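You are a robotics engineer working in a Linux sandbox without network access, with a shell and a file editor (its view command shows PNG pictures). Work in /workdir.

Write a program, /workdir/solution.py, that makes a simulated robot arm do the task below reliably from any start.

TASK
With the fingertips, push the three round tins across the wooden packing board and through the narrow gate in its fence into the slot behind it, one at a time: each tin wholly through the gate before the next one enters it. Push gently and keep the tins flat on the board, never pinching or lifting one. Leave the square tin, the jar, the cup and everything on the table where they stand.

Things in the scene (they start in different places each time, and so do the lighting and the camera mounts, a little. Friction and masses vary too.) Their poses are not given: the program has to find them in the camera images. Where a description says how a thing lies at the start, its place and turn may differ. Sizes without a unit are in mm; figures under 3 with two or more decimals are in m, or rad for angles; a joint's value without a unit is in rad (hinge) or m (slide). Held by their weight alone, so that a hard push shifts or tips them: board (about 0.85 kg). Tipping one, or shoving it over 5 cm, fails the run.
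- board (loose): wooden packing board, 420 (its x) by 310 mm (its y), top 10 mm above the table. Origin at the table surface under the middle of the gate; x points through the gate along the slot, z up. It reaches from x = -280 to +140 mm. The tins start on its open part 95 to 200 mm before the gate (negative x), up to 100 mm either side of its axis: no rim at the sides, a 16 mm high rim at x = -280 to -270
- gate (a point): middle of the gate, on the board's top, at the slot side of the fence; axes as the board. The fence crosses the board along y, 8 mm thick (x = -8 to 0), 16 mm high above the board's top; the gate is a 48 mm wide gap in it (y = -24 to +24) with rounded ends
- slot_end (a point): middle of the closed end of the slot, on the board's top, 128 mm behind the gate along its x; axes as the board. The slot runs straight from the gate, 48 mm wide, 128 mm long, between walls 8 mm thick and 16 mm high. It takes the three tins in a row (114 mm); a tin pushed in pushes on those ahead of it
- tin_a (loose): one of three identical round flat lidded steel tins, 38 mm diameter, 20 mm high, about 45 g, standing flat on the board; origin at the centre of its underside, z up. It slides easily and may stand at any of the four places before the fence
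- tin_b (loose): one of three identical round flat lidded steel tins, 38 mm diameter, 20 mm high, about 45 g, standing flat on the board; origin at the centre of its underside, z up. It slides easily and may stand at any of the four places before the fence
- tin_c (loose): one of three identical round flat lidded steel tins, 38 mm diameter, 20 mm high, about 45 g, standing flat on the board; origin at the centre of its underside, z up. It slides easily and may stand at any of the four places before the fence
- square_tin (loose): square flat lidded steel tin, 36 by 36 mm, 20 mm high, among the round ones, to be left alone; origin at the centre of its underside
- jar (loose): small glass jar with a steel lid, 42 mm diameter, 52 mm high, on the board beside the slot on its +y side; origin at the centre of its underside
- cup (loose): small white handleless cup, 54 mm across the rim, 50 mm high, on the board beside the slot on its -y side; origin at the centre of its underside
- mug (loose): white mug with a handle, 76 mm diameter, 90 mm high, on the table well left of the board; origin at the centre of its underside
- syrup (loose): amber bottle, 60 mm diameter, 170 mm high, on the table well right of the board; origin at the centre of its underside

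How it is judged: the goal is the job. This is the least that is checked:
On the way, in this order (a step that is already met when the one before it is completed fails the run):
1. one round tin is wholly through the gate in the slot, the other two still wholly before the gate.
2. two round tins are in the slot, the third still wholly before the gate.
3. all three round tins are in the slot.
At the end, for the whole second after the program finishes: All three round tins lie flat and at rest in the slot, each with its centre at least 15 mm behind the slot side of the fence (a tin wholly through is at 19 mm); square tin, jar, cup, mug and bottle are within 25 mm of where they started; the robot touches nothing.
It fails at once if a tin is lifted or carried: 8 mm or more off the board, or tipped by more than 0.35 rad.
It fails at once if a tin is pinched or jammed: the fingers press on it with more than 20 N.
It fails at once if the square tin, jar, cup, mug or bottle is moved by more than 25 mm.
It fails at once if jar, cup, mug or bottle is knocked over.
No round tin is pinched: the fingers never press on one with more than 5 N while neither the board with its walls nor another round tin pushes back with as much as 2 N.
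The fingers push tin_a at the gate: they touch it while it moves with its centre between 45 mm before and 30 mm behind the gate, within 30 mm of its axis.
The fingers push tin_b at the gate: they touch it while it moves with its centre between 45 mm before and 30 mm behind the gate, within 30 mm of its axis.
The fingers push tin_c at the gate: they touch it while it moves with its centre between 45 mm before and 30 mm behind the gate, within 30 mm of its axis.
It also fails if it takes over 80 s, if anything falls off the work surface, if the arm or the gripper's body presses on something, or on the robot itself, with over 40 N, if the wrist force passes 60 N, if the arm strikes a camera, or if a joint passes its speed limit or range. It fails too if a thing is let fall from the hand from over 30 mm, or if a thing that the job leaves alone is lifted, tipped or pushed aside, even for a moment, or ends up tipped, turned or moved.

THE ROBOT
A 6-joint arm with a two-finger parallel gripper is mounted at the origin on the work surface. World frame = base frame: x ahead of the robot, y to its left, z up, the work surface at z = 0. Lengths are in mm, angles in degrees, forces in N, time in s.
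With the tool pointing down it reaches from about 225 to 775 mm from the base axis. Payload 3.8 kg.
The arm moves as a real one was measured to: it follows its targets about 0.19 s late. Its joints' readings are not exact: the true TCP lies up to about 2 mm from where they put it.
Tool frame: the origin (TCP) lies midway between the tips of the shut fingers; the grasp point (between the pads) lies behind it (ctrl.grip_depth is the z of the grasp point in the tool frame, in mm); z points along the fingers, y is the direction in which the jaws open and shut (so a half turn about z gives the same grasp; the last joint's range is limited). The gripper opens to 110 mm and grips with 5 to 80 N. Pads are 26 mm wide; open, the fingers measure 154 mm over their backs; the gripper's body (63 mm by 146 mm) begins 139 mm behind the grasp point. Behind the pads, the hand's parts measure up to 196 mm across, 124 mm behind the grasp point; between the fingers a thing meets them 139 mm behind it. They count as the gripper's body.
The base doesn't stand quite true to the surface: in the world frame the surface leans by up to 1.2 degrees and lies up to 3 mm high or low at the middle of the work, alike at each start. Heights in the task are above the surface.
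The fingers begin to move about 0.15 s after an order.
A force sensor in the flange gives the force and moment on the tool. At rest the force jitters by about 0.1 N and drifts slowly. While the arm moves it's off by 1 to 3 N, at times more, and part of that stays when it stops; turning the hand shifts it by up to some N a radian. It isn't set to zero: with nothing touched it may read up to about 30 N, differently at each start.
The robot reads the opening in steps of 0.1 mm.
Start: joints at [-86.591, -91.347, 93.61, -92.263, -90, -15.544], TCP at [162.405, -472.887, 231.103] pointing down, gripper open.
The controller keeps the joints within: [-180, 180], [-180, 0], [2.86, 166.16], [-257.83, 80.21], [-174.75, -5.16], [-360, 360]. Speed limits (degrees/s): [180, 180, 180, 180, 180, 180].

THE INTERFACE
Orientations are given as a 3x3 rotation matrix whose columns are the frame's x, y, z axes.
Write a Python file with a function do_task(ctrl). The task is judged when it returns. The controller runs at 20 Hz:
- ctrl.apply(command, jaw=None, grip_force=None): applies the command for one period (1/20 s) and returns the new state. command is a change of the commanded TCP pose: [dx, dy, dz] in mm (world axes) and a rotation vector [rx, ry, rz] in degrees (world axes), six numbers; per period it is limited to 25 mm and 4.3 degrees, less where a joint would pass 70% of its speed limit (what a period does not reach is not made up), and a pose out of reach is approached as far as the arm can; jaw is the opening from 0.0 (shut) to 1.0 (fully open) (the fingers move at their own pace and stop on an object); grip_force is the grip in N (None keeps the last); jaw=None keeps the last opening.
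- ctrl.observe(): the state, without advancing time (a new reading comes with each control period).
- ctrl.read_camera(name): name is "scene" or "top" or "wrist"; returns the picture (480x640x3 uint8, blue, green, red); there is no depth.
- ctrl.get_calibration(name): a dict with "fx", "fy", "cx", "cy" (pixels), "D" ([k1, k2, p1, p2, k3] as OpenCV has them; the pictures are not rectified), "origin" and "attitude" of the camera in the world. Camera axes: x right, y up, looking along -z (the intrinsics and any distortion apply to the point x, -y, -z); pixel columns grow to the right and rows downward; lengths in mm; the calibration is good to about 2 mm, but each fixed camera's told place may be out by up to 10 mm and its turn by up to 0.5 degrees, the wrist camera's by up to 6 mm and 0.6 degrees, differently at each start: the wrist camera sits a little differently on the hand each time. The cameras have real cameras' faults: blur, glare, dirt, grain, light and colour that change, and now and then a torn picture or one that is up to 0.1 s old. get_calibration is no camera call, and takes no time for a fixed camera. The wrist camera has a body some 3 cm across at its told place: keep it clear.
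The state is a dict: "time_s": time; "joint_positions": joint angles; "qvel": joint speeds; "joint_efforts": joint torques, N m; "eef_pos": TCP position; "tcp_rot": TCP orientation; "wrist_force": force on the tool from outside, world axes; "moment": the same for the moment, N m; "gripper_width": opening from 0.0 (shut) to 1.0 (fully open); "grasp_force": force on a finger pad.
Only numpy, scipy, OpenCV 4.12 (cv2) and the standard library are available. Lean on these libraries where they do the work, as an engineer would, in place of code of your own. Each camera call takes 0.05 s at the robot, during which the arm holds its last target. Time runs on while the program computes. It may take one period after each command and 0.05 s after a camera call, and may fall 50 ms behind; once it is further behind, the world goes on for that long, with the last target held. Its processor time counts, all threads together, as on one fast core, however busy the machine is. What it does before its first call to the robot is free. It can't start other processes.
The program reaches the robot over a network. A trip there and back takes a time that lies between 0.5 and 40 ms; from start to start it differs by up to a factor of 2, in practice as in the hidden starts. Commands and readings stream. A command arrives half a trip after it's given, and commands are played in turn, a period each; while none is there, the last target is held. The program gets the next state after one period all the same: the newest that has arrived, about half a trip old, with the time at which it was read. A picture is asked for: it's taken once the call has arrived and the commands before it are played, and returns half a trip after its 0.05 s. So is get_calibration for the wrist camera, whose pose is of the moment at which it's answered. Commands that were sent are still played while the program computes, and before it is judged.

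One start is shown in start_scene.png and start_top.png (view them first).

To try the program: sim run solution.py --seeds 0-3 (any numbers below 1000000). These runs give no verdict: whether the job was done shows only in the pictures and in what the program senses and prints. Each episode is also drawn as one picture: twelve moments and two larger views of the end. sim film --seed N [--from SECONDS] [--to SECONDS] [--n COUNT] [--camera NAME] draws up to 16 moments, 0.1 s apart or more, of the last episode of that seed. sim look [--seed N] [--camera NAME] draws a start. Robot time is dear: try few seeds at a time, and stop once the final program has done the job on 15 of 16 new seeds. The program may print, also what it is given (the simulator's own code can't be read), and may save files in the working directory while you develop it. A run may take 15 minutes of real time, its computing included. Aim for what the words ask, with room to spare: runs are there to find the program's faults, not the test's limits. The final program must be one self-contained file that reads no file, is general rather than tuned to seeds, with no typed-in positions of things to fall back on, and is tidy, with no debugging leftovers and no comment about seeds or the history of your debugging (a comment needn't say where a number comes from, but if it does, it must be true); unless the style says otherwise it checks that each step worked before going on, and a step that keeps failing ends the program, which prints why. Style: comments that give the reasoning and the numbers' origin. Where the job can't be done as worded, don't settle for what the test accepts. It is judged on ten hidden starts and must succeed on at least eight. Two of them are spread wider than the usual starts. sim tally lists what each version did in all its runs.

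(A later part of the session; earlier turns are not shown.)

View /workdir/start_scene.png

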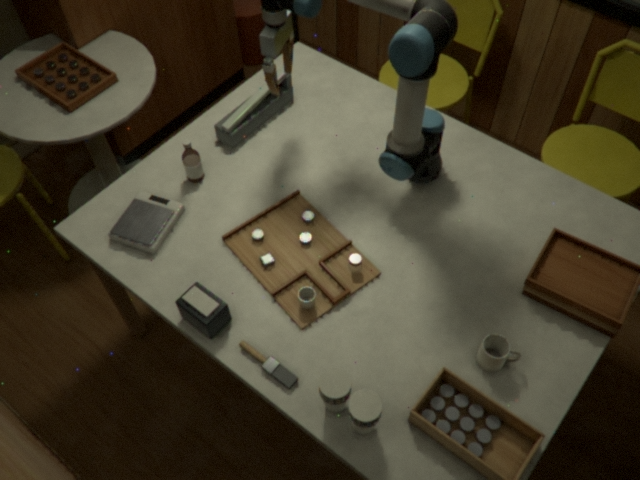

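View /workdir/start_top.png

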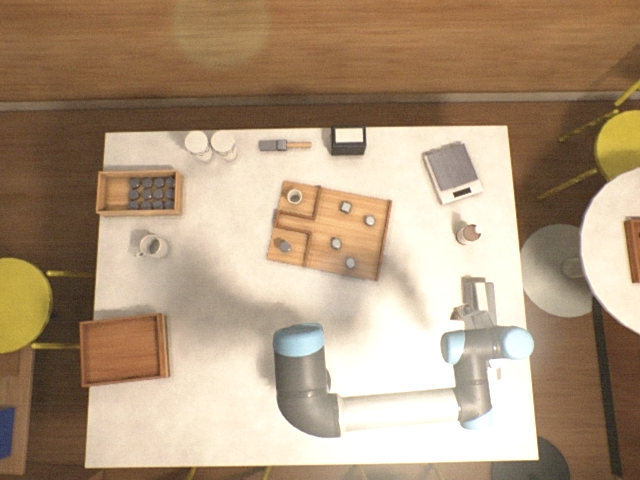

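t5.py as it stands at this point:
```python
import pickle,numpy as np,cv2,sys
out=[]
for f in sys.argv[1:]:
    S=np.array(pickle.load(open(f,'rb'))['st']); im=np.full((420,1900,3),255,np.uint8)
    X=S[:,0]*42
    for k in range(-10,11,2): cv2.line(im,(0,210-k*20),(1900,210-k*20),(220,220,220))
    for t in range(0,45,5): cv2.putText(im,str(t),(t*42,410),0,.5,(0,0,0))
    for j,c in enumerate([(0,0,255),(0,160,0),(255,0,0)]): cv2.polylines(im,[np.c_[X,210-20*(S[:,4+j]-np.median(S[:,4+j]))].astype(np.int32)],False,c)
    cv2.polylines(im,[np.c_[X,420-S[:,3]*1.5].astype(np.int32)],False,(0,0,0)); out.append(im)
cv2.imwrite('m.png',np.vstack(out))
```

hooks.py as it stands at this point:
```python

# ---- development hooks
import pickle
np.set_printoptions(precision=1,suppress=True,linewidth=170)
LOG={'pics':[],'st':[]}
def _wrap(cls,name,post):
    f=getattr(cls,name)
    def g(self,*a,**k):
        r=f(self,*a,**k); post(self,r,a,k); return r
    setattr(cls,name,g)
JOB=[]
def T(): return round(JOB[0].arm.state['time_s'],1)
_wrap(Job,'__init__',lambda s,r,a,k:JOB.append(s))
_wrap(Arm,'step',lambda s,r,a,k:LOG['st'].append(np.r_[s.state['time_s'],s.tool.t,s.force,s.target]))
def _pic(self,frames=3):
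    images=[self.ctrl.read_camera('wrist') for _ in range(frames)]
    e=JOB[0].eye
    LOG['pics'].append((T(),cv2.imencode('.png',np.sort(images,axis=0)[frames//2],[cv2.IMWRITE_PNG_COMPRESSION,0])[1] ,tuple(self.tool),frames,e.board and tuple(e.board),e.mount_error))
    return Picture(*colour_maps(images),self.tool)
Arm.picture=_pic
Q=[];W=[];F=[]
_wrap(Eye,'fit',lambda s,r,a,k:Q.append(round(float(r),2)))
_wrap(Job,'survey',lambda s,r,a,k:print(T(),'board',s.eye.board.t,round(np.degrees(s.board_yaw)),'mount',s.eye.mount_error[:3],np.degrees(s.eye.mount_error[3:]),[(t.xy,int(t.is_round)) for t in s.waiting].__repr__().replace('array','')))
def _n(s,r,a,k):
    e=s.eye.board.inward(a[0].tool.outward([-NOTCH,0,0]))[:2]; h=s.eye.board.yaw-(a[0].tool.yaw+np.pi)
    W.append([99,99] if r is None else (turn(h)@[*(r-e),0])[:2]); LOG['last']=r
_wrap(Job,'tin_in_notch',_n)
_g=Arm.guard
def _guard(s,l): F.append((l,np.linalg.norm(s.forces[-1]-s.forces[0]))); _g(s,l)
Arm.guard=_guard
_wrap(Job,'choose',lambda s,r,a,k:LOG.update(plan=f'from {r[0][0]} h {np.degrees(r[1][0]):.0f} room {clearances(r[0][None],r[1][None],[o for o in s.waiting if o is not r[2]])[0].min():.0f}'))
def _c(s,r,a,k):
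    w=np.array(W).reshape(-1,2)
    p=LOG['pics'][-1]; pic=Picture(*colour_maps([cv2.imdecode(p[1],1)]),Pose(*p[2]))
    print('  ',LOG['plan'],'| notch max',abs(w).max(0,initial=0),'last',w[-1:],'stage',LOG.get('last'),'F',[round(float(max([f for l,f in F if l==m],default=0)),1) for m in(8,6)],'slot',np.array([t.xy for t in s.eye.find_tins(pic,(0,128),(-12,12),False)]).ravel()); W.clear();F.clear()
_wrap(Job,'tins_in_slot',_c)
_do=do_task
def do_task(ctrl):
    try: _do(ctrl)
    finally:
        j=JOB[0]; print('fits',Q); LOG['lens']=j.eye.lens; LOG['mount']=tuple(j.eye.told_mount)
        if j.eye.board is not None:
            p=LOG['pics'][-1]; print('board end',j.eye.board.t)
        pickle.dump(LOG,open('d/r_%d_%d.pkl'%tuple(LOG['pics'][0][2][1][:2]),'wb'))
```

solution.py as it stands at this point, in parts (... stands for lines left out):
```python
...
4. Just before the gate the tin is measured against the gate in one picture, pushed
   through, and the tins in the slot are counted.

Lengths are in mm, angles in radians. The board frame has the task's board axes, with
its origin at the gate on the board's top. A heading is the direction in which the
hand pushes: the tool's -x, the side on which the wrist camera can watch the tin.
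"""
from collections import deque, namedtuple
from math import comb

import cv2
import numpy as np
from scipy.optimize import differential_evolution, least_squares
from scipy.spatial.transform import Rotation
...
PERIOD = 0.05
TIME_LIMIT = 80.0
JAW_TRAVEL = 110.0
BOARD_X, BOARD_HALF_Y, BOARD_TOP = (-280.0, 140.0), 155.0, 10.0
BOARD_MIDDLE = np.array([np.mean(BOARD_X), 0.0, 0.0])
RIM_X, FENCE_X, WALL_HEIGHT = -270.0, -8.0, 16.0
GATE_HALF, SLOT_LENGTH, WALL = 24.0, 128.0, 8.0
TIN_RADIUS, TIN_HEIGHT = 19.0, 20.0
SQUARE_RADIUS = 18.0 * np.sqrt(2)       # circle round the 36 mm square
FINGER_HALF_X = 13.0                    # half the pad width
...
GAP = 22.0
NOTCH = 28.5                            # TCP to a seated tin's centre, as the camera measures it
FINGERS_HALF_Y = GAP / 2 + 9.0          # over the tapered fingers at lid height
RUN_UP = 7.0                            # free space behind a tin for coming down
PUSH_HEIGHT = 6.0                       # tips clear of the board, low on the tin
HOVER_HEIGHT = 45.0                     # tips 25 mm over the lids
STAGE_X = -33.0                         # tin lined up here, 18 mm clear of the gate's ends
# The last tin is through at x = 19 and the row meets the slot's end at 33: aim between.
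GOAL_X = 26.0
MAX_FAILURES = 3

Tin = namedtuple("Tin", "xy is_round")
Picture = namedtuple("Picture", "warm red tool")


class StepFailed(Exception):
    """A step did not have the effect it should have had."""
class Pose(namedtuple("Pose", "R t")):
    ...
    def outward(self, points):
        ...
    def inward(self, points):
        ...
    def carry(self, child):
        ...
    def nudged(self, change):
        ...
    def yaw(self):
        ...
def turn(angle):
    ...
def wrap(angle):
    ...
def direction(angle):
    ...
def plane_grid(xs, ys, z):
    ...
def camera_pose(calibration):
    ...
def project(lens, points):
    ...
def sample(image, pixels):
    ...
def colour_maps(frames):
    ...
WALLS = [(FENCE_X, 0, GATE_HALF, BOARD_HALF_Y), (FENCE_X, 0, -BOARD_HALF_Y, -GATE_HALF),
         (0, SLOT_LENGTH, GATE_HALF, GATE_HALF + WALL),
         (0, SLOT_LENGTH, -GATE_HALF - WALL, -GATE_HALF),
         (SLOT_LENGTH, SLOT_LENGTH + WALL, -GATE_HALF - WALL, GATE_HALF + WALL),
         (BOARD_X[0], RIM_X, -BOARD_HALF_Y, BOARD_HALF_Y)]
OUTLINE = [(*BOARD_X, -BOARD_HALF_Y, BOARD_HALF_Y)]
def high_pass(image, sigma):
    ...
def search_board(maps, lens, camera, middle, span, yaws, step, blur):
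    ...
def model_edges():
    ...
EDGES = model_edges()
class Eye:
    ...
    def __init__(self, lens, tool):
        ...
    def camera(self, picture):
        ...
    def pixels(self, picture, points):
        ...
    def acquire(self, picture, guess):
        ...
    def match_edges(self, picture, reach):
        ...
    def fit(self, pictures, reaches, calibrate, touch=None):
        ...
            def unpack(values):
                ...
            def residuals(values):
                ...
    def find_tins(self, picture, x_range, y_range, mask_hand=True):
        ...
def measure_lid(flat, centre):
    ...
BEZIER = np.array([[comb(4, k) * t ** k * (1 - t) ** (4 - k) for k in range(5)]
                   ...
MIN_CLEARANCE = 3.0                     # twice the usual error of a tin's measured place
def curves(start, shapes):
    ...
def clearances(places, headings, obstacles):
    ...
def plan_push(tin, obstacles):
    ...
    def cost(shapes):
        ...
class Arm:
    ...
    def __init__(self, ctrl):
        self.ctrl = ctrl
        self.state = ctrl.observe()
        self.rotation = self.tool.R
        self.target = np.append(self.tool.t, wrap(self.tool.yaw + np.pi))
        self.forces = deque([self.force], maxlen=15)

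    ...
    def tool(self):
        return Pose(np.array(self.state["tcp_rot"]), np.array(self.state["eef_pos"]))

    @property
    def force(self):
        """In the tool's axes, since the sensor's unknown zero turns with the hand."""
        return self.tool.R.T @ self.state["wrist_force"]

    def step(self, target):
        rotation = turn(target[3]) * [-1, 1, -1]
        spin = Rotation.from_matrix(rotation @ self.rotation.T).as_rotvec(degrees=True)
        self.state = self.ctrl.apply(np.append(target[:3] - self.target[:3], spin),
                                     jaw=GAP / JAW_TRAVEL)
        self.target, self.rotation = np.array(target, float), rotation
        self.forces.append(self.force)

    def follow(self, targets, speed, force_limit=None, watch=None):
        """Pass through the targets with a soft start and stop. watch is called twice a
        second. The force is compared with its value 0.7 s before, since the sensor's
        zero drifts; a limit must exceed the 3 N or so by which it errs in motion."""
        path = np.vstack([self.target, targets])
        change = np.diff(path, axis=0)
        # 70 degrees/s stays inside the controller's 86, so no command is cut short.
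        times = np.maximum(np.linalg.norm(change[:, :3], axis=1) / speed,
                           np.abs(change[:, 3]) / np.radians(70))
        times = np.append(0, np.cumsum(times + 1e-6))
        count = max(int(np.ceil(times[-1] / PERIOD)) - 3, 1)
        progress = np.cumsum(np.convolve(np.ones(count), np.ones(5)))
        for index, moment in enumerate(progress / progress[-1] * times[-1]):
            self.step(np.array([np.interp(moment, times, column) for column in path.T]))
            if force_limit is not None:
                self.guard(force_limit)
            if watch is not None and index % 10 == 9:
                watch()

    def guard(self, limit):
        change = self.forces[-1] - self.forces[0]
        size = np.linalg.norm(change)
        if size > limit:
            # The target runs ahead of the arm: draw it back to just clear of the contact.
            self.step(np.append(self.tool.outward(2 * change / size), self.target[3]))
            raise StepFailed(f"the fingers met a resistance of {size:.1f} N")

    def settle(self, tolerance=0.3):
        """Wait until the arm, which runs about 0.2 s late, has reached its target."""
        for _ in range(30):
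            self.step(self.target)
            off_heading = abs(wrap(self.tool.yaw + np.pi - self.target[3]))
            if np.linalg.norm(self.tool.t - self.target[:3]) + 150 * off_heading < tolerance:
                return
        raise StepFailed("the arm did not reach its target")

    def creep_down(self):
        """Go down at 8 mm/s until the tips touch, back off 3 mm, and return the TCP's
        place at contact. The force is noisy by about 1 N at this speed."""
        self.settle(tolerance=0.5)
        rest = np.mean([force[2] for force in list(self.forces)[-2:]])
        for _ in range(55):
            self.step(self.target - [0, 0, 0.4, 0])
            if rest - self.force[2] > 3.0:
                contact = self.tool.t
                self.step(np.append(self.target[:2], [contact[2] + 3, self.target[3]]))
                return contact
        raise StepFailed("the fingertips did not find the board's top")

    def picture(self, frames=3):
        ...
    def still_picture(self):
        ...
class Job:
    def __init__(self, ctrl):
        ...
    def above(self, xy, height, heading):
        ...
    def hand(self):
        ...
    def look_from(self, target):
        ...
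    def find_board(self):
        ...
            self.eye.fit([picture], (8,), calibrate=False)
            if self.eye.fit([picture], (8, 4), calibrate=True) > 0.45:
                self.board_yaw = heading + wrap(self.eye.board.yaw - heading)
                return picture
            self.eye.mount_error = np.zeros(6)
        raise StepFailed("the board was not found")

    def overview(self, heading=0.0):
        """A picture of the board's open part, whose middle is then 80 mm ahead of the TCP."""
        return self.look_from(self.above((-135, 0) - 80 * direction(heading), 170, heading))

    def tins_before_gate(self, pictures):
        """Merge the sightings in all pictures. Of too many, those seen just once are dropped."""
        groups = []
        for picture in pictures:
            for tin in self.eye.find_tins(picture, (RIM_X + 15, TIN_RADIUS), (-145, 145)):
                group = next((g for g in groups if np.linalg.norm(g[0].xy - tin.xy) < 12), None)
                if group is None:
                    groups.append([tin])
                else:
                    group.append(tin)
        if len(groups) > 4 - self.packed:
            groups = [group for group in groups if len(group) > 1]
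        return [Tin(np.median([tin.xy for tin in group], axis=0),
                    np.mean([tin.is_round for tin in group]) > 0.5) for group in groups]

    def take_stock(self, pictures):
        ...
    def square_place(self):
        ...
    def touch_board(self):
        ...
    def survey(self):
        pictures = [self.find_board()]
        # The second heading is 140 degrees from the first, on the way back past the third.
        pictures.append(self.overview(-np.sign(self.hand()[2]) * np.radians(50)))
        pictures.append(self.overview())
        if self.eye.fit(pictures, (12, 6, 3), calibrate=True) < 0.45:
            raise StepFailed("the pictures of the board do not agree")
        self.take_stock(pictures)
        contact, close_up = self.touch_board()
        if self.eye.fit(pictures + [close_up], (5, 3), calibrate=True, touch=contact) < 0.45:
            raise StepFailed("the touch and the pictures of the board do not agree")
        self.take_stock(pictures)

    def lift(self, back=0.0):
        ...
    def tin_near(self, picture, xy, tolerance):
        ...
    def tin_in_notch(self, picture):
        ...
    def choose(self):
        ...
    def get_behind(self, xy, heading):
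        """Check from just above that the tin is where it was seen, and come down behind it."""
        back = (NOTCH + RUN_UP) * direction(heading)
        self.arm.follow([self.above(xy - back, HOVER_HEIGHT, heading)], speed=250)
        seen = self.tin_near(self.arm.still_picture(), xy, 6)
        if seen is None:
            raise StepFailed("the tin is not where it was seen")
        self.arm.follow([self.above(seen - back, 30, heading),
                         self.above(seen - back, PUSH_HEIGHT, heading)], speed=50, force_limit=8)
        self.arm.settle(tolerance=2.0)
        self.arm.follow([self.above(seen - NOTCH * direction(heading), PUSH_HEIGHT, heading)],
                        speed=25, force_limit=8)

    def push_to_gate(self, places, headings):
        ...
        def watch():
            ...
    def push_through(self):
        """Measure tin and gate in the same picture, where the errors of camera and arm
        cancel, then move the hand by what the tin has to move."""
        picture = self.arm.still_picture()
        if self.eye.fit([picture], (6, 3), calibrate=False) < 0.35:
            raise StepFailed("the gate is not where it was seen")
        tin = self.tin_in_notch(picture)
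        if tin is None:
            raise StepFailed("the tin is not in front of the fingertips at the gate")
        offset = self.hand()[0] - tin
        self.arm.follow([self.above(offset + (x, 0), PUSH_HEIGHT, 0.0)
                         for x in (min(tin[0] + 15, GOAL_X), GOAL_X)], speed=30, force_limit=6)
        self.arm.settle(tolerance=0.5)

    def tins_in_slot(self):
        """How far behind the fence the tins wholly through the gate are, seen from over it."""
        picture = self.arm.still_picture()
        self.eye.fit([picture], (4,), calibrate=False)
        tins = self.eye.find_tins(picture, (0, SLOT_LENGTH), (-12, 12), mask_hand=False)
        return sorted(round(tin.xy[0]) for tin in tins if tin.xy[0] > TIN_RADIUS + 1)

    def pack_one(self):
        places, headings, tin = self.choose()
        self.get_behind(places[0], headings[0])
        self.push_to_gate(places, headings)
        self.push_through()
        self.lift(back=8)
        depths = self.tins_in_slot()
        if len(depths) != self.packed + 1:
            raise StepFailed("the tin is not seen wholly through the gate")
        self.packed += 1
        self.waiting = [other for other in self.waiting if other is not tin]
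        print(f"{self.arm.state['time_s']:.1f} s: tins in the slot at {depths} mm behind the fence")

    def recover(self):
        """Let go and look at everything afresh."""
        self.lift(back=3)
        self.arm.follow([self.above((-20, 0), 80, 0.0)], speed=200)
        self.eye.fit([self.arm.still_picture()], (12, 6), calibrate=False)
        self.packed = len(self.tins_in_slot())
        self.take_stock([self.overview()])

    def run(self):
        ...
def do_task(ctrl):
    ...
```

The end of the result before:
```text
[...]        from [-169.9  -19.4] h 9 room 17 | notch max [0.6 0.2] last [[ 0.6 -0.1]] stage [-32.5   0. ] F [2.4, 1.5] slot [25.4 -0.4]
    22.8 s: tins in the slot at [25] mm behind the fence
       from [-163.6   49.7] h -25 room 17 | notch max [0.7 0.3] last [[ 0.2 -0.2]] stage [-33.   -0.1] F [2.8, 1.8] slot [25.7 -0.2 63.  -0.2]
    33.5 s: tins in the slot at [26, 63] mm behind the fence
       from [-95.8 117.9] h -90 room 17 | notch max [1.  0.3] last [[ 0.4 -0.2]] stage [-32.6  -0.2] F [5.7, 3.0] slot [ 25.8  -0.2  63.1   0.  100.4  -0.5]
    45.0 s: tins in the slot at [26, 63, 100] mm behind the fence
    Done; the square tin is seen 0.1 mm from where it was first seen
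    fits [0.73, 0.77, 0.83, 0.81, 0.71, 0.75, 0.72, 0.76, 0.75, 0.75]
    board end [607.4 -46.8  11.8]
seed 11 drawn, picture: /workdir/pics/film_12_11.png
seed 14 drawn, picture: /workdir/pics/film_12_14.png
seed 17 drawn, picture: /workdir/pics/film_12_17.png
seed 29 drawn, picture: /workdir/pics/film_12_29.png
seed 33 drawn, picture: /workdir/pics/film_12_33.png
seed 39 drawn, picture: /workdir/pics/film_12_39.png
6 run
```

```bash
cd /workdir; cat > t6.py <<'E'
import pickle,numpy as np,glob
np.set_printoptions(precision=2,suppress=True,linewidth=170)
for f in sorted(glob.glob('d/r_*')):
    L=pickle.load(open(f,'rb'));S=np.array(L['st']); print(f,S[-1,0])
    if S[-1,0]<40:
        for r in S[-40:-8:8]: print(r[0],r[1:4]-r[7:10],r[7:])
    else: print(S[-1,1:4]-S[-1,7:10])
E
python3 t6.py; sed -i 's/im,\[np.c_\[X,420-S\[:,3\]\*1.5\].astype(np.int32)\],False,(0,0,0))/im,[np.c_[X,420-S[:,3]*1.5].astype(np.int32),np.c_[X,210-60*(S[:,10]-1.5)].astype(np.int32)],False,(0,0,0))/' t5.py; python3 t5.py $(ls d/r_* | head -5)
```

View /workdir/m.png

```text
d/r_398_-122.pkl 30.8417
28.8917 [ 13.71 -20.27 -12.95] [496.22 -99.28  82.98   1.66]
29.2917 [ 1.4  -1.86 -1.05] [488.8  -88.22  90.03   1.5 ]
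29.6917 [ 0.03 -0.03 -0.01] [488.8  -88.22  90.03   1.5 ]
30.0917 [-0.   -0.01  0.  ] [488.8  -88.22  90.03   1.5 ]
d/r_416_-142.pkl 25.5917
23.6417 [ 18.54 -38.24 -10.35] [ 510.73 -127.02   84.      1.48]
24.0417 [ 1.83 -3.27 -0.67] [ 500.63 -105.56   89.97    1.33]
24.4417 [ 0.02 -0.04 -0.02] [ 500.63 -105.56   89.97    1.33]
24.8417 [-0.01  0.01 -0.01] [ 500.63 -105.56   89.97    1.33]
d/r_550_-116.pkl 46.425
[-0.    0.14 -0.11]
d/r_550_-74.pkl 24.1167
22.1667 [19.71 -9.53  0.15] [ 550.47 -207.36  180.03    0.93]
22.5667 [ 1.91 -0.91  0.18] [ 539.49 -202.07  179.96    0.77]
22.9667 [ 0.04 -0.01  0.  ] [ 539.49 -202.07  179.96    0.77]
23.3667 [-0.    0.   -0.01] [ 539.49 -202.07  179.96    0.77]
d/r_566_-26.pkl 35.925
33.975 [-18.74 -24.96 -16.1 ] [616.29   6.68  84.17   1.29]
34.375 [-1.69 -2.42 -1.5 ] [627.23  20.99  93.27   1.45]
34.775 [-0.03 -0.04 -0.03] [627.23  20.99  93.27   1.45]
35.175 [-0.  0. -0.] [627.23  20.99  93.27   1.45]
d/r_590_-10.pkl 44.975
[ 0.07  0.21 -0.13]
```

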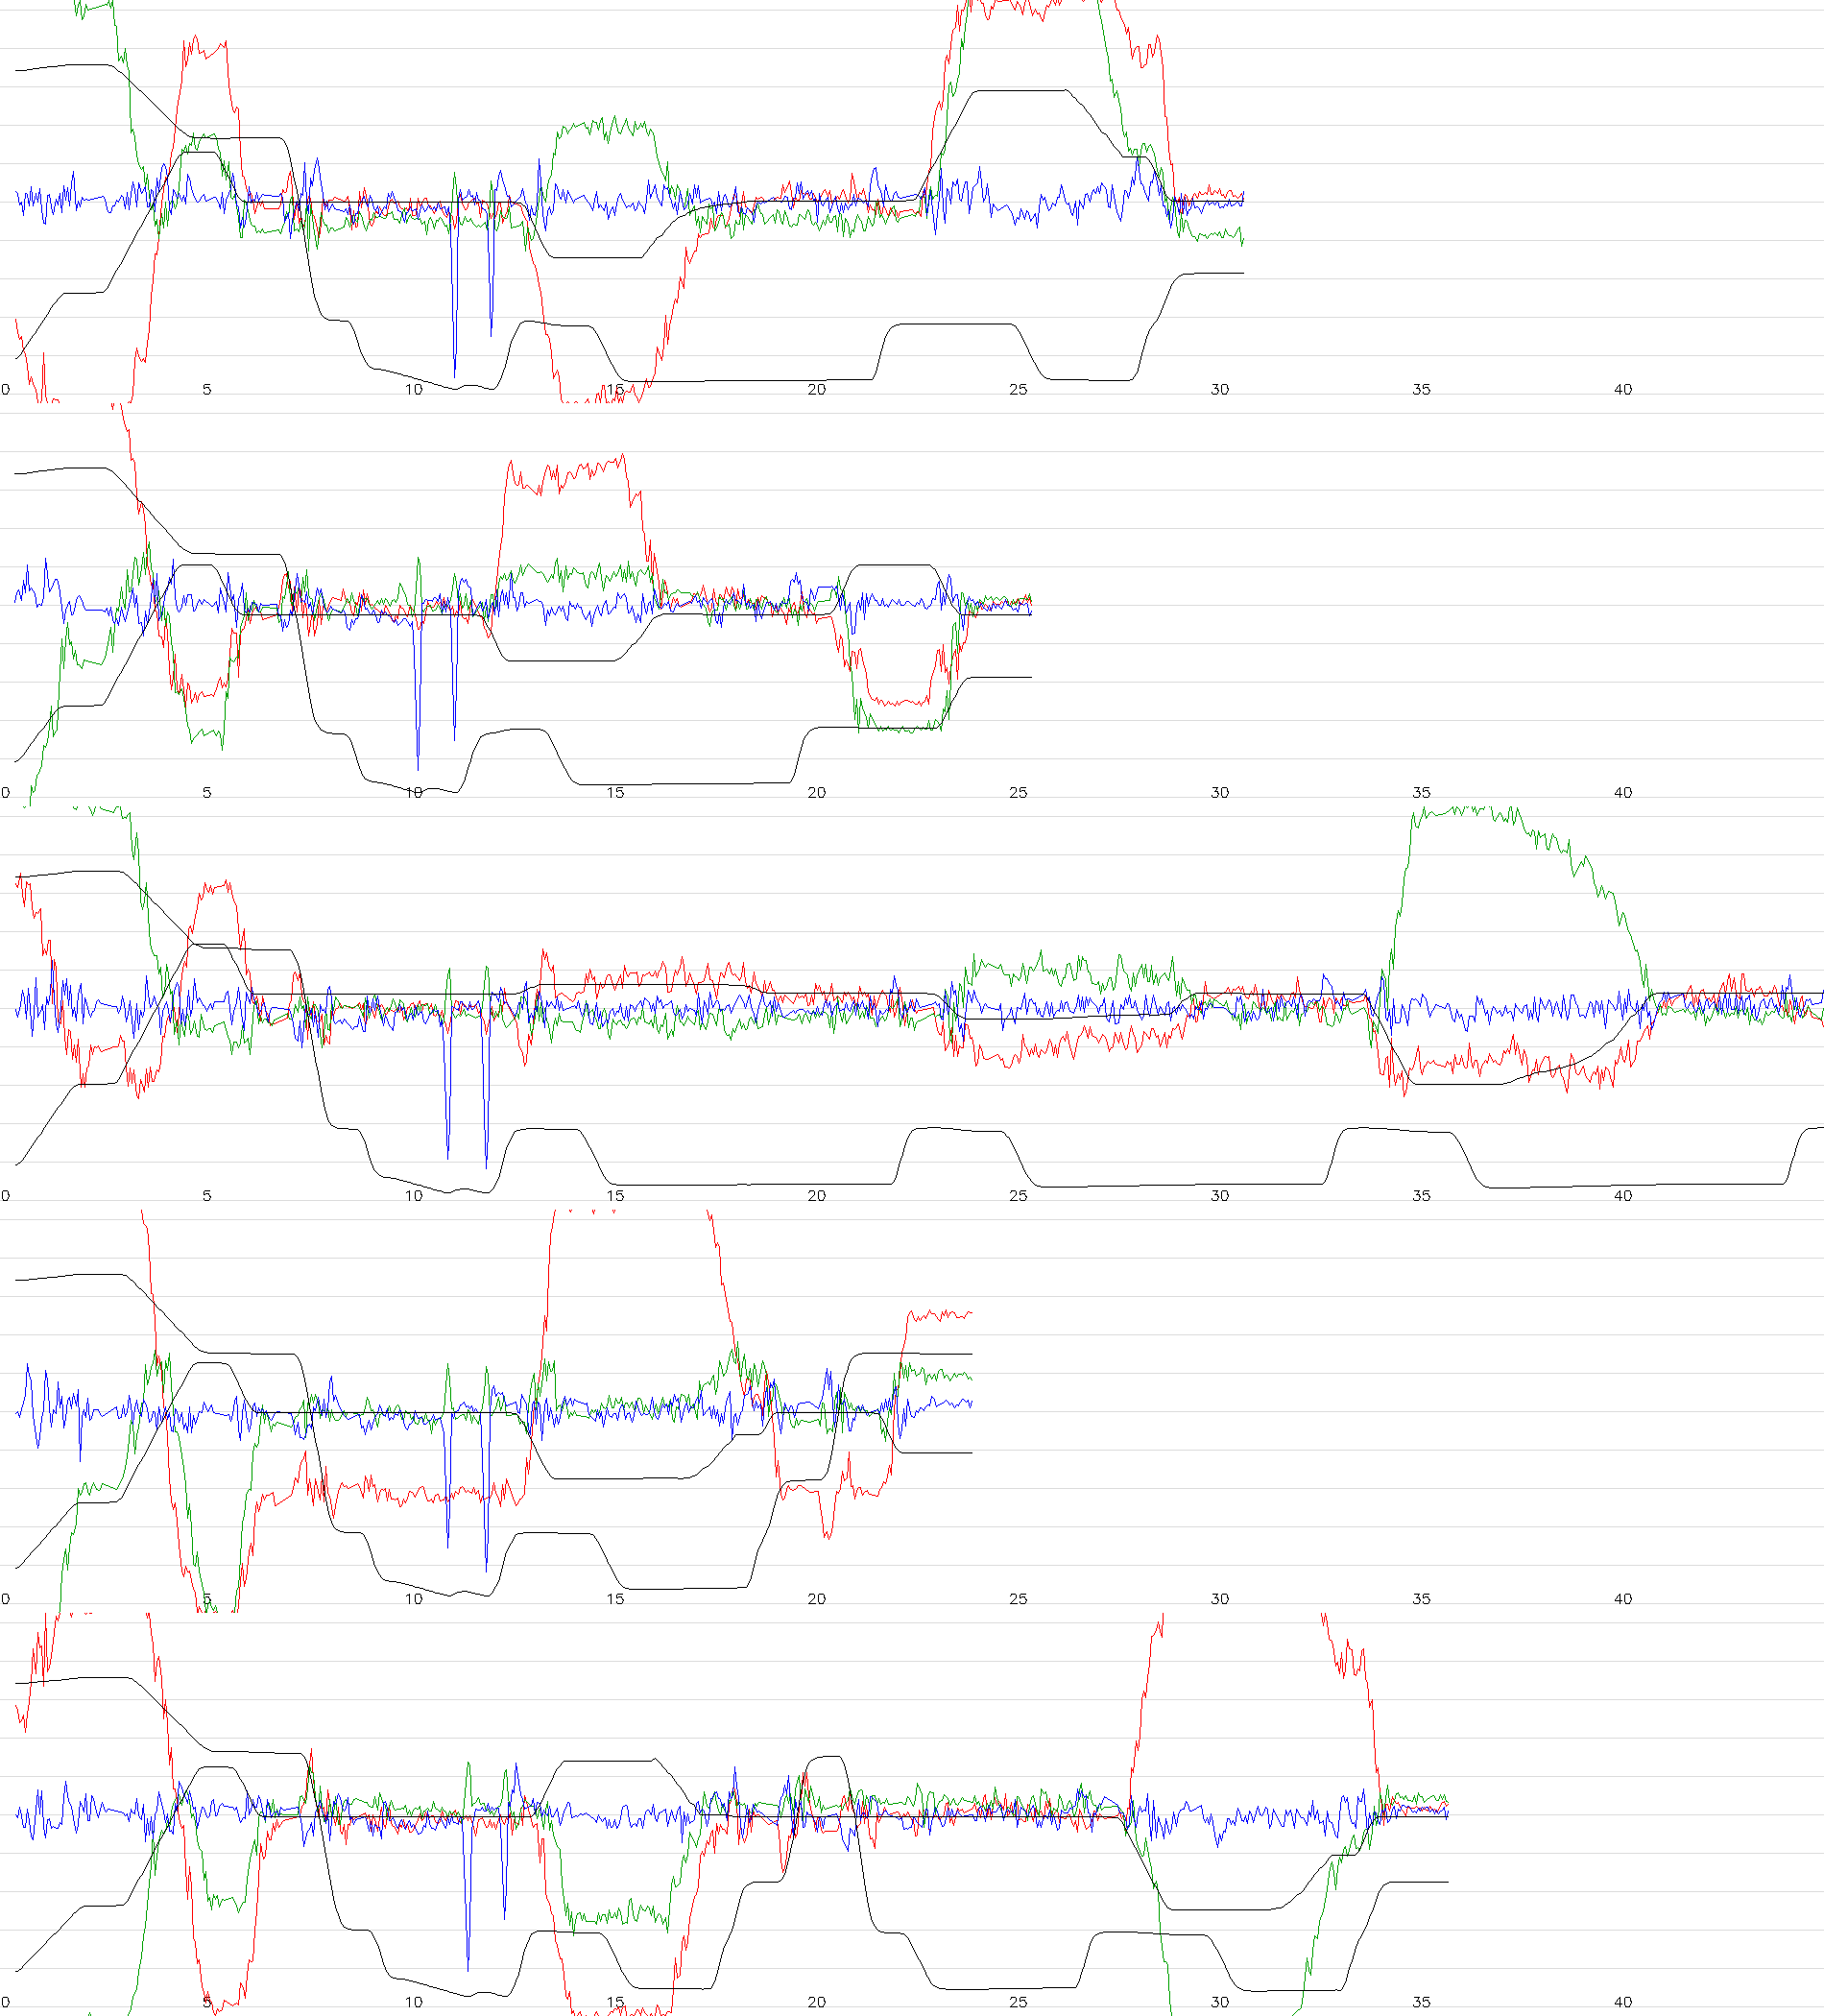

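```bash
cd /workdir; cat > t7.py <<'E'
from solution import *
import pickle,glob
np.set_printoptions(precision=1,suppress=True,linewidth=170)
for f in sorted(glob.glob('d/r_*')):
    L=pickle.load(open(f,'rb'));S=np.array(L['st']); h=np.interp(S[:,0]-0.19,S[:,0],S[:,10])
    F=np.array([(turn(a)*[-1,1,-1])@x for a,x in zip(h,S[:,4:7])]); z=F[:,0]+1j*F[:,1]
    tr=S[:,0]<8; low=(S[:,3]<35)&(S[:,0]>14)
    out=[]
    for B in (np.c_[h*0+1],np.c_[h*0+1,np.exp(1j*h)],np.c_[h*0+1,np.exp(1j*h),h]):
        c=np.linalg.lstsq(B[tr],z[tr],rcond=None)[0]; r=z-B@c; d=np.hypot(abs(r-np.roll(r,14)),F[:,2]-np.roll(F[:,2],14))
        out.append((abs(c),round(d[low].max(),1),round(d[S[:,0]>13].max(),1)))
    print(f,out)
L=pickle.load(open('d/r_550_-74.pkl','rb')); p=L['pics'][-1]
E=Eye(L['lens'],Pose(*L['pics'][0][2])) if 0 else None
cv2.imwrite('m.png',np.hstack([cv2.imdecode(L['pics'][i][1],1) for i in (2,-2,-1)]))
E
python3 t7.py | sed 's/np.float64//g;s/array//g'
```

View /workdir/m.png

```text
d/r_398_-122.pkl [(([11.]), (3.9), (7.2)), (([11.6,  2.7]), (2.6), (7.3)), (([11.7,  3.1,  0.7]), (2.8), (7.3))]
d/r_416_-142.pkl [(([8.9]), (3.3), (4.1)), (([9.3, 3. ]), (2.2), (3.6)), (([9.1, 2.8, 0.6]), (2.3), (3.5))]
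d/r_550_-116.pkl [(([7.9]), (2.7), (4.4)), (([7.5, 1.1]), (2.7), (4.5)), (([7.1, 1.1, 0.4]), (2.7), (4.4))]
d/r_550_-74.pkl [(([15.]), (2.8), (5.1)), (([14.4,  1.7]), (2.4), (3.9)), (([14.6,  1.9,  0.5]), (2.4), (3.8))]
d/r_566_-26.pkl [(([16.]), (6.9), (8.9)), (([12.7,  7.7]), (2.8), (6.6)), (([12.7,  8.4,  0.6]), (2.6), (6.6))]
d/r_590_-10.pkl [(([2.1]), (3.1), (8.3)), (([1.7, 1.7]), (2.6), (8.3)), (([1.9, 1.6, 0.4]), (2.5), (8.3))]
```

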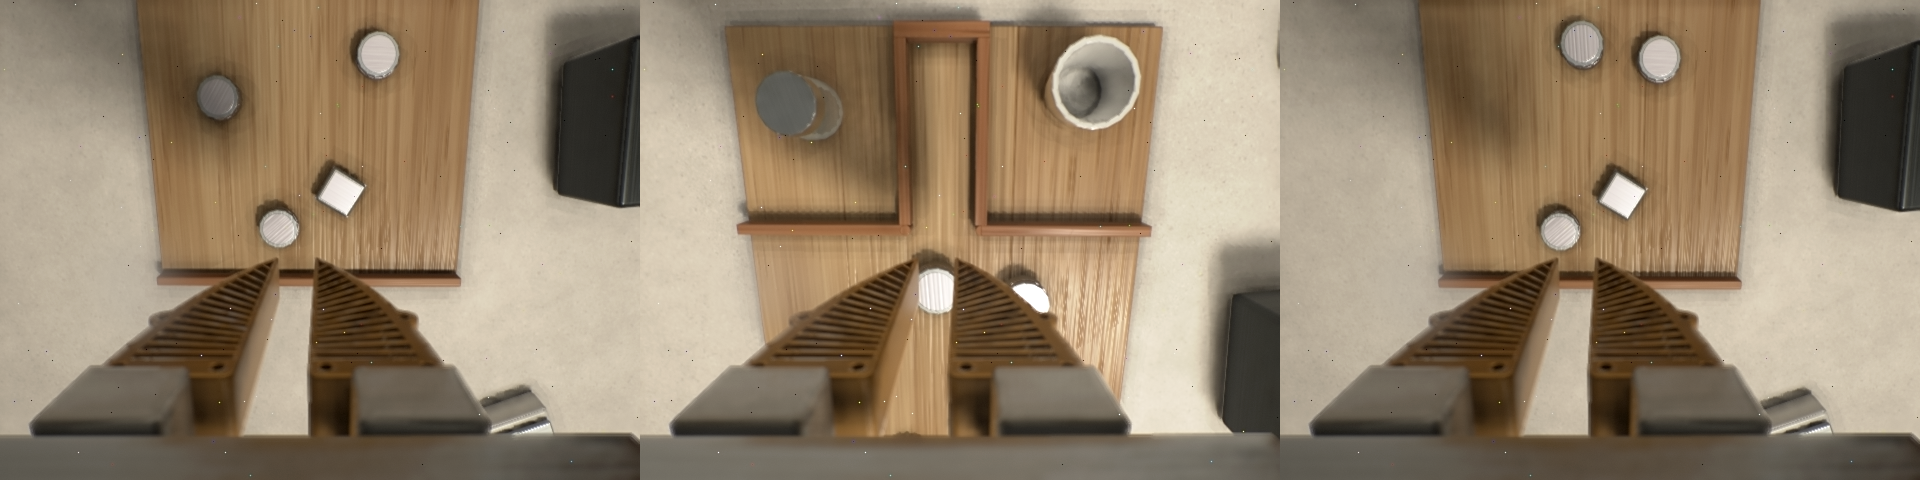

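```bash
cd /workdir; python3 - <<'E'
s=open('solution.py').read()
def R(a,b,n=1):
    global s
    assert s.count(a)==n,a
    s=s.replace(a,b)
R("from collections import deque, namedtuple","from collections import namedtuple")
R("MAX_FAILURES = 3\n","""# A tin slides at well under 1 N, but in motion the sensor errs by 3 N and at times more.
FORCE_LIMIT = 6.5
MAX_FAILURES = 3
""")
R('''        self.forces = deque([self.force], maxlen=15)
''','''        self.readings = []                  # (tool yaw, raw force) of every period
        self.zero = np.zeros((3, 3))
''')
a=s.index("    @property\n    def force"); b=s.index("    def step(self, target)")
s=s[:a]+'''    def learn_force_zero(self):
        """The sensor's zero has a steady part and one that turns with the hand. Fit both
        to the readings so far, which must have been taken in free air."""
        yaws, forces = map(np.array, zip(*self.readings))
        basis = np.column_stack([np.ones(len(yaws)), direction(yaws)])
        self.zero = np.linalg.lstsq(basis, forces, rcond=None)[0]

    def force(self, periods_ago=0):
        yaw, raw = self.readings[-1 - periods_ago]
        return raw - np.append(1.0, direction(yaw)) @ self.zero

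'''+s[b:]
R("        self.forces.append(self.force)\n",'        self.readings.append((self.tool.yaw, np.array(self.state["wrist_force"])))\n')
R("force_limit=None, watch=None","guarded=False, watch=None")
R('''watch is called twice a
        second. The force is compared with its value 0.7 s before, since the sensor's
        zero drifts; a limit must exceed the 3 N or so by which it errs in motion."""''','''A guarded move stops at
        a resistance. watch is called twice a second."""''')
R('''        count = max(int(np.ceil(times[-1] / PERIOD)) - 3, 1)
        progress = np.cumsum(np.convolve(np.ones(count), np.ones(5)))
''','''        # Full speed smeared over five periods: a ramp at each end, and never faster.
        progress = np.cumsum(np.convolve(np.ones(int(times[-1] / PERIOD) + 1), np.ones(5)))
''')
R('''            if force_limit is not None:
                self.guard(force_limit)''','''            if guarded:
                self.guard()''')
R('''    def guard(self, limit):
        change = self.forces[-1] - self.forces[0]
''','''    def guard(self):
        change = self.force() - self.force(14)      # over 0.7 s, as the zero also drifts
''')
R("if size > limit:","if size > FORCE_LIMIT:")
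R("self.tool.outward(2 * change / size)","self.tool.t + 2 * change / size")
R('''        for _ in range(30):
            self.step(self.target)
            off_heading = abs(wrap(self.tool.yaw + np.pi - self.target[3]))
            if np.linalg.norm(self.tool.t - self.target[:3]) + 150 * off_heading < tolerance:
                return
''','''        goal = self.target
        for _ in range(2):
            for _ in range(25):
                self.step(goal)
                off_heading = abs(wrap(self.tool.yaw + np.pi - goal[3]))
                # A heading error counts by what it moves a point 150 mm from the tool's axis.
                if np.linalg.norm(self.tool.t - goal[:3]) + 150 * off_heading < tolerance:
                    return
            # What the controller cuts from a command is lost: count from where the arm stands.
            self.target, self.rotation = np.append(self.tool.t, goal[3]), self.tool.R
''')
R("rest = np.mean([force[2] for force in list(self.forces)[-2:]])","rest = (self.force()[2] + self.force(1)[2]) / 2")
R("if rest - self.force[2] > 3.0:","if self.force()[2] - rest > 3.0:")
R("force_limit=8","guarded=True",3); R("force_limit=6","guarded=True")
R('''    def overview(self, heading=0.0):
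        """A picture of the board's open part, whose middle is then 80 mm ahead of the TCP."""
        return self.look_from(self.above((-135, 0) - 80 * direction(heading), 170, heading))
''','''    def overview(self, heading=0.0, height=235.0):
        """A picture of the board's open part, whose middle is then 85 mm ahead of the TCP.
        From 235 mm up, all of it fits between the fingertips and the picture's top."""
        return self.look_from(self.above((-138, 0) - 85 * direction(heading), height, heading))
''')
R('''        # The second heading is 140 degrees from the first, on the way back past the third.
        pictures.append(self.overview(-np.sign(self.hand()[2]) * np.radians(50)))
        pictures.append(self.overview())
''','''        # Turn 140 degrees for the second picture, and come lower: the change of heading
        # shows the camera's mounting error, the change of height splits it into shift and tilt.
        pictures.append(self.overview(-np.sign(self.hand()[2]) * np.radians(50), height=170.0))
        pictures.append(self.overview())
        self.arm.learn_force_zero()
''')
R('''(RIM_X + 15, TIN_RADIUS), (-145, 145)):
''','''(RIM_X + 15, THROUGH_X + 3), (-145, 145)):
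                if tin.xy[0] > THROUGH_X:
                    continue
''')
R("if tin.xy[0] > TIN_RADIUS + 1)","if tin.xy[0] > THROUGH_X)")
R("# The last tin is through at","THROUGH_X = TIN_RADIUS + 1.0            # wholly through, with 1 mm for measuring error\n# The last tin is through at")
R('''    def tins_in_slot(self):
        """How far behind the fence the tins wholly through the gate are, seen from over it."""
        picture = self.arm.still_picture()
        self.eye.fit([picture], (4,), calibrate=False)
''','''    def tins_in_slot(self, picture):
        """How far behind the fence the tins are that are wholly through the gate."""
        self.eye.fit([picture], (12, 6, 3), calibrate=False)        # in case the board has slid
''')
R("depths = self.tins_in_slot()","depths = self.tins_in_slot(self.arm.still_picture())")
R('''        self.arm.follow([self.above((-20, 0), 80, 0.0)], speed=200)
        self.eye.fit([self.arm.still_picture()], (12, 6), calibrate=False)
        self.packed = len(self.tins_in_slot())
        self.take_stock([self.overview()])
''','''        gate_and_slot = self.look_from(self.above((-50, 0), 130, 0.0))
        self.packed = len(self.tins_in_slot(gate_and_slot))
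        self.take_stock([gate_and_slot, self.overview()])
''')
open('solution.py','w').write(s)
s=open('hooks.py').read()
R("s.force,s.target","s.force(),s.target")
R("def _guard(s,l): F.append((l,np.linalg.norm(s.forces[-1]-s.forces[0]))); _g(s,l)","def _guard(s): F.append(np.linalg.norm(s.force()-s.force(14))); _g(s)")
R("[round(float(max([f for l,f in F if l==m],default=0)),1) for m in(8,6)]","round(float(max(F,default=0)),1)")
open('hooks.py','w').write(s)
E
cat solution.py hooks.py > dev.py; mkdir -p old; mv d/r_* old; sim run dev.py --seeds 11,17,29,39,31,21 | grep -v drawn
```

```text
seed 11: ran (47.04 s, 0.54 s of it while the program computed)
  peaks (forces smoothed over 0.04 s; joint_speed as a share of its limit): {'wrist_N': 6.47, 'joint_speed': 0.42}
  printed:
    12.7 board [505.8 -84.7  10.2] 76 mount [-1.  -5.4 -4.3] [-0.1 -0.6 -0.6] [(([-106.8,  -59.9]), 1), (([-182.7,  -38. ]), 0), (([-85.9,  34.8]), 1), (([-168.8,   55.2]), 1)]
       from [-85.9  34.8] h -45 room 16 | notch max [1.1 0.8] last [[ 1.1 -0.4]] stage [-32.4  -0.4] F 2.4 slot [25.7  0.4]
    22.0 s: tins in the slot at [26] mm behind the fence
       from [-106.8  -59.9] h 49 room 17 | notch max [1.6 0.4] last [[ 1.4 -0.3]] stage [-32.2  -0.2] F 2.6 slot [25.3  0.5 62.4 -0.1]
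    32.4 s: tins in the slot at [25, 62] mm behind the fence
       from [-168.8   55.2] h -25 room 17 | notch max [1.1 0.8] last [[ 1.1 -0.4]] stage [-32.2  -0.3] F 2.3 slot [ 25.5   0.3  62.5  -0.  100.7   0.2]
    43.9 s: tins in the slot at [26, 63, 101] mm behind the fence
    Done; the square tin is seen 0.7 mm from where it was first seen
    fits [0.61, 0.73, 0.79, 0.8, 0.85, 0.81, 0.85, 0.82, 0.84, 0.8]
    board end [505.7 -84.6  10.2]
seed 17: ran (51.26 s, 0.62 s of it while the program computed)
  peaks (forces smoothed over 0.04 s; joint_speed as a share of its limit): {'wrist_N': 10.35, 'joint_speed': 0.39}
  printed:
    13.8 board [490.6 -67.8  10.1] 86 mount [0.3 1.1 3.3] [-0.2 -0.2 -0.7] [(([-59., -59.]), 1), (([-184.3,  -36.5]), 0), (([-130.4,   25.5]), 1), (([-203.8,   42.1]), 1)]
       from [-130.4   25.5] h -57 room 14 | notch max [1.3 0.2] last [[1.3 0.1]] stage [-32.4   0.2] F 2.4 slot [25.7 -0.1]
    24.4 s: tins in the slot at [26] mm behind the fence
       from [-59. -59.] h 111 room 15 | notch max [1.5 0.5] last [[1.4 0.4]] stage [-31.9   0.7] F 2.9 slot [25.3 -0.3 63.1 -0.1]
    35.6 s: tins in the slot at [25, 63] mm behind the fence
       from [-203.8   42.1] h -15 room 14 | notch max [0.9 0.3] last [[0.8 0.3]] stage [-32.5   0.6] F 2.4 slot [ 63.3  -0.6  25.4  -0.3 101.2  -0.2]
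    48.1 s: tins in the slot at [25, 63, 101] mm behind the fence
    Done; the square tin is seen 0.3 mm from where it was first seen
    fits [0.67, 0.77, 0.71, 0.74, 0.88, 0.8, 0.81, 0.76, 0.84, 0.8]
    board end [490.5 -67.5  10.1]
seed 29: ran (49.98 s, 0.69 s of it while the program computed)
  peaks (forces smoothed over 0.04 s; joint_speed as a share of its limit): {'wrist_N': 6.9, 'joint_speed': 0.41}
  printed:
    14.1 board [630.5  42.2  13.2] 83 mount [-1.2 -3.2  1.8] [0.  0.  0.1] [(([-113.9,  -92.9]), 0), (([-65.5, -23.7]), 1), (([-183.3,   43.5]), 1), (([-73.9,  73.6]), 1)]
       from [-65.5 -23.7] h 56 room 10 | notch max [0.5 0.4] last [[ 0.5 -0.1]] stage [-32.5  -0.4] F 2.0 slot [25.8 -0.2]
    23.4 s: tins in the slot at [26] mm behind the fence
       from [-73.9  73.6] h -94 room 17 | notch max [0.3 0.3] last [[ 0.1 -0.3]] stage [-33.2  -0.1] F 2.3 slot [63.2 -0.3 25.7 -0.1]
    34.7 s: tins in the slot at [26, 63] mm behind the fence
       from [-183.3   43.5] h -18 room 17 | notch max [0.4 0.4] last [[ 0.3 -0.4]] stage [-33.   -0.4] F 2.3 slot [100.6  -0.3  25.5   0.3  63.   -0.1]
    46.7 s: tins in the slot at [26, 63, 101] mm behind the fence
    Done; the square tin is seen 0.5 mm from where it was first seen
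    fits [0.5, 0.72, 0.72, 0.71, 0.7, 0.76, 0.79, 0.8, 0.74, 0.78]
    board end [630.4  41.7  13.2]
seed 39: ran (52.84 s, 0.61 s of it while the program computed)
  peaks (forces smoothed over 0.04 s; joint_speed as a share of its limit): {'wrist_N': 8.73, 'joint_speed': 0.49}
  printed:
    13.6 board [612.  -10.3  12.4] 84 mount [-3.2  1.5 -0.7] [ 0.  -0.  -0.2] [(([-63.5, -63. ]), 1), (([-184.3,  -31.7]), 0), (([-219.2,   27.5]), 1), (([-98.7,  79.6]), 1)]
       from [-98.7  79.6] h -65 room 17 | notch max [1.1 0.8] last [[ 0.5 -0.4]] stage [-33.   -0.2] F 2.2 slot [25.8 -0.4]
    24.6 s: tins in the slot at [26] mm behind the fence
       from [-63.5 -63. ] h 119 room 15 | notch max [1.  0.3] last [[ 1.  -0.2]] stage [-32.3   0.1] F 2.7 slot [25.6 -0.7 62.9 -0.4]
    36.1 s: tins in the slot at [26, 63] mm behind the fence
       from [-219.2   27.5] h 64 room 12 | notch max [1.4 0.8] last [[ 0.8 -0.3]] stage [-32.7   0. ] F 3.0 slot [ 25.7  -0.6  63.1  -0.7 100.9  -0.6]
    49.6 s: tins in the slot at [26, 63, 101] mm behind the fence
    Done; the square tin is seen 0.3 mm from where it was first seen
    fits [0.72, 0.83, 0.83, 0.82, 0.88, 0.82, 0.9, 0.83, 0.86, 0.84]
    board end [611.9 -10.2  12.4]
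seed 31: ran (53.42 s, 0.75 s of it while the program computed)
  peaks (forces smoothed over 0.04 s; joint_speed as a share of its limit): {'wrist_N': 8.88, 'joint_speed': 0.39}
  printed:
    13.4 board [ 538.9 -106.6   10.1] 89 mount [-3.7  1.1  0.4] [-0.2 -0.5 -0.9] [(([-161.5, -112.4]), 1), (([-189.1,  -41.2]), 0), (([-143.,   51.]), 1), (([-171.3,  116.6]), 1)]
       from [-143.   51.] h -19 room 14 | notch max [1.8 0.4] last [[ 1.8 -0.2]] stage [-31.6  -0.1] F 2.2 slot [25.3 -0.2]
    24.2 s: tins in the slot at [25] mm behind the fence
       from [-161.5 -112.4] h 11 room 17 | notch max [1.8 0.6] last [[ 1.8 -0.1]] stage [-31.6   0.2] F 3.0 slot [62.5 -0.5 25.2 -0.1]
    37.0 s: tins in the slot at [25, 62] mm behind the fence
       from [-171.3  116.6] h -8 room 17 | notch max [1.3 0.7] last [[ 1.3 -0.4]] stage [-32.3  -0.1] F 2.5 slot [ 62.9  -0.5 100.6  -0.4  25.4  -0. ]
    50.1 s: tins in the slot at [25, 63, 101] mm behind the fence
    Done; the square tin is seen 0.4 mm from where it was first seen
    fits [0.68, 0.67, 0.68, 0.72, 0.93, 0.79, 0.95, 0.79, 0.95, 0.78]
    board end [ 538.8 -106.6   10.1]
seed 21: ran (51.95 s, 0.57 s of it while the program computed)
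  peaks (forces smoothed over 0.04 s; joint_speed as a share of its limit): {'wrist_N': 8.62, 'joint_speed': 0.43}
  printed:
    14.0 board [617.2  68.7  13.3] 78 mount [-0.1  1.7  1.2] [-0.  -0.4 -0.4] [(([-55.4, -86.1]), 1), (([-213.5,  -72.9]), 1), (([-111.8,   16.1]), 1), (([-104.3,   95.8]), 0)]
       from [-111.8   16.1] h -12 room 17 | notch max [0.1 0.5] last [[ 0.1 -0.5]] stage [-33.1  -0.4] F 3.5 slot [25.8 -0.1]
    23.6 s: tins in the slot at [26] mm behind the fence
       from [-55.4 -86.1] h 107 room 14 | notch max [0.8 0.9] last [[ 0.4 -0.4]] stage [-32.7  -0.2] F 2.6 slot [25.6 -0.2 62.9 -0. ]
    35.6 s: tins in the slot at [26, 63] mm behind the fence
       from [-213.5  -72.9] h 58 room 14 | notch max [0.6 0.8] last [[ 0.4 -0.5]] stage [-32.6  -0.3] F 3.1 slot [ 25.5  -0.   62.9  -0.1 100.6  -0. ]
    48.7 s: tins in the slot at [25, 63, 101] mm behind the fence
    Done; the square tin is seen 0.4 mm from where it was first seen
    fits [0.69, 0.77, 0.68, 0.72, 0.9, 0.84, 0.87, 0.78, 0.83, 0.79]
    board end [617.2  68.9  13.3]
6 run
```

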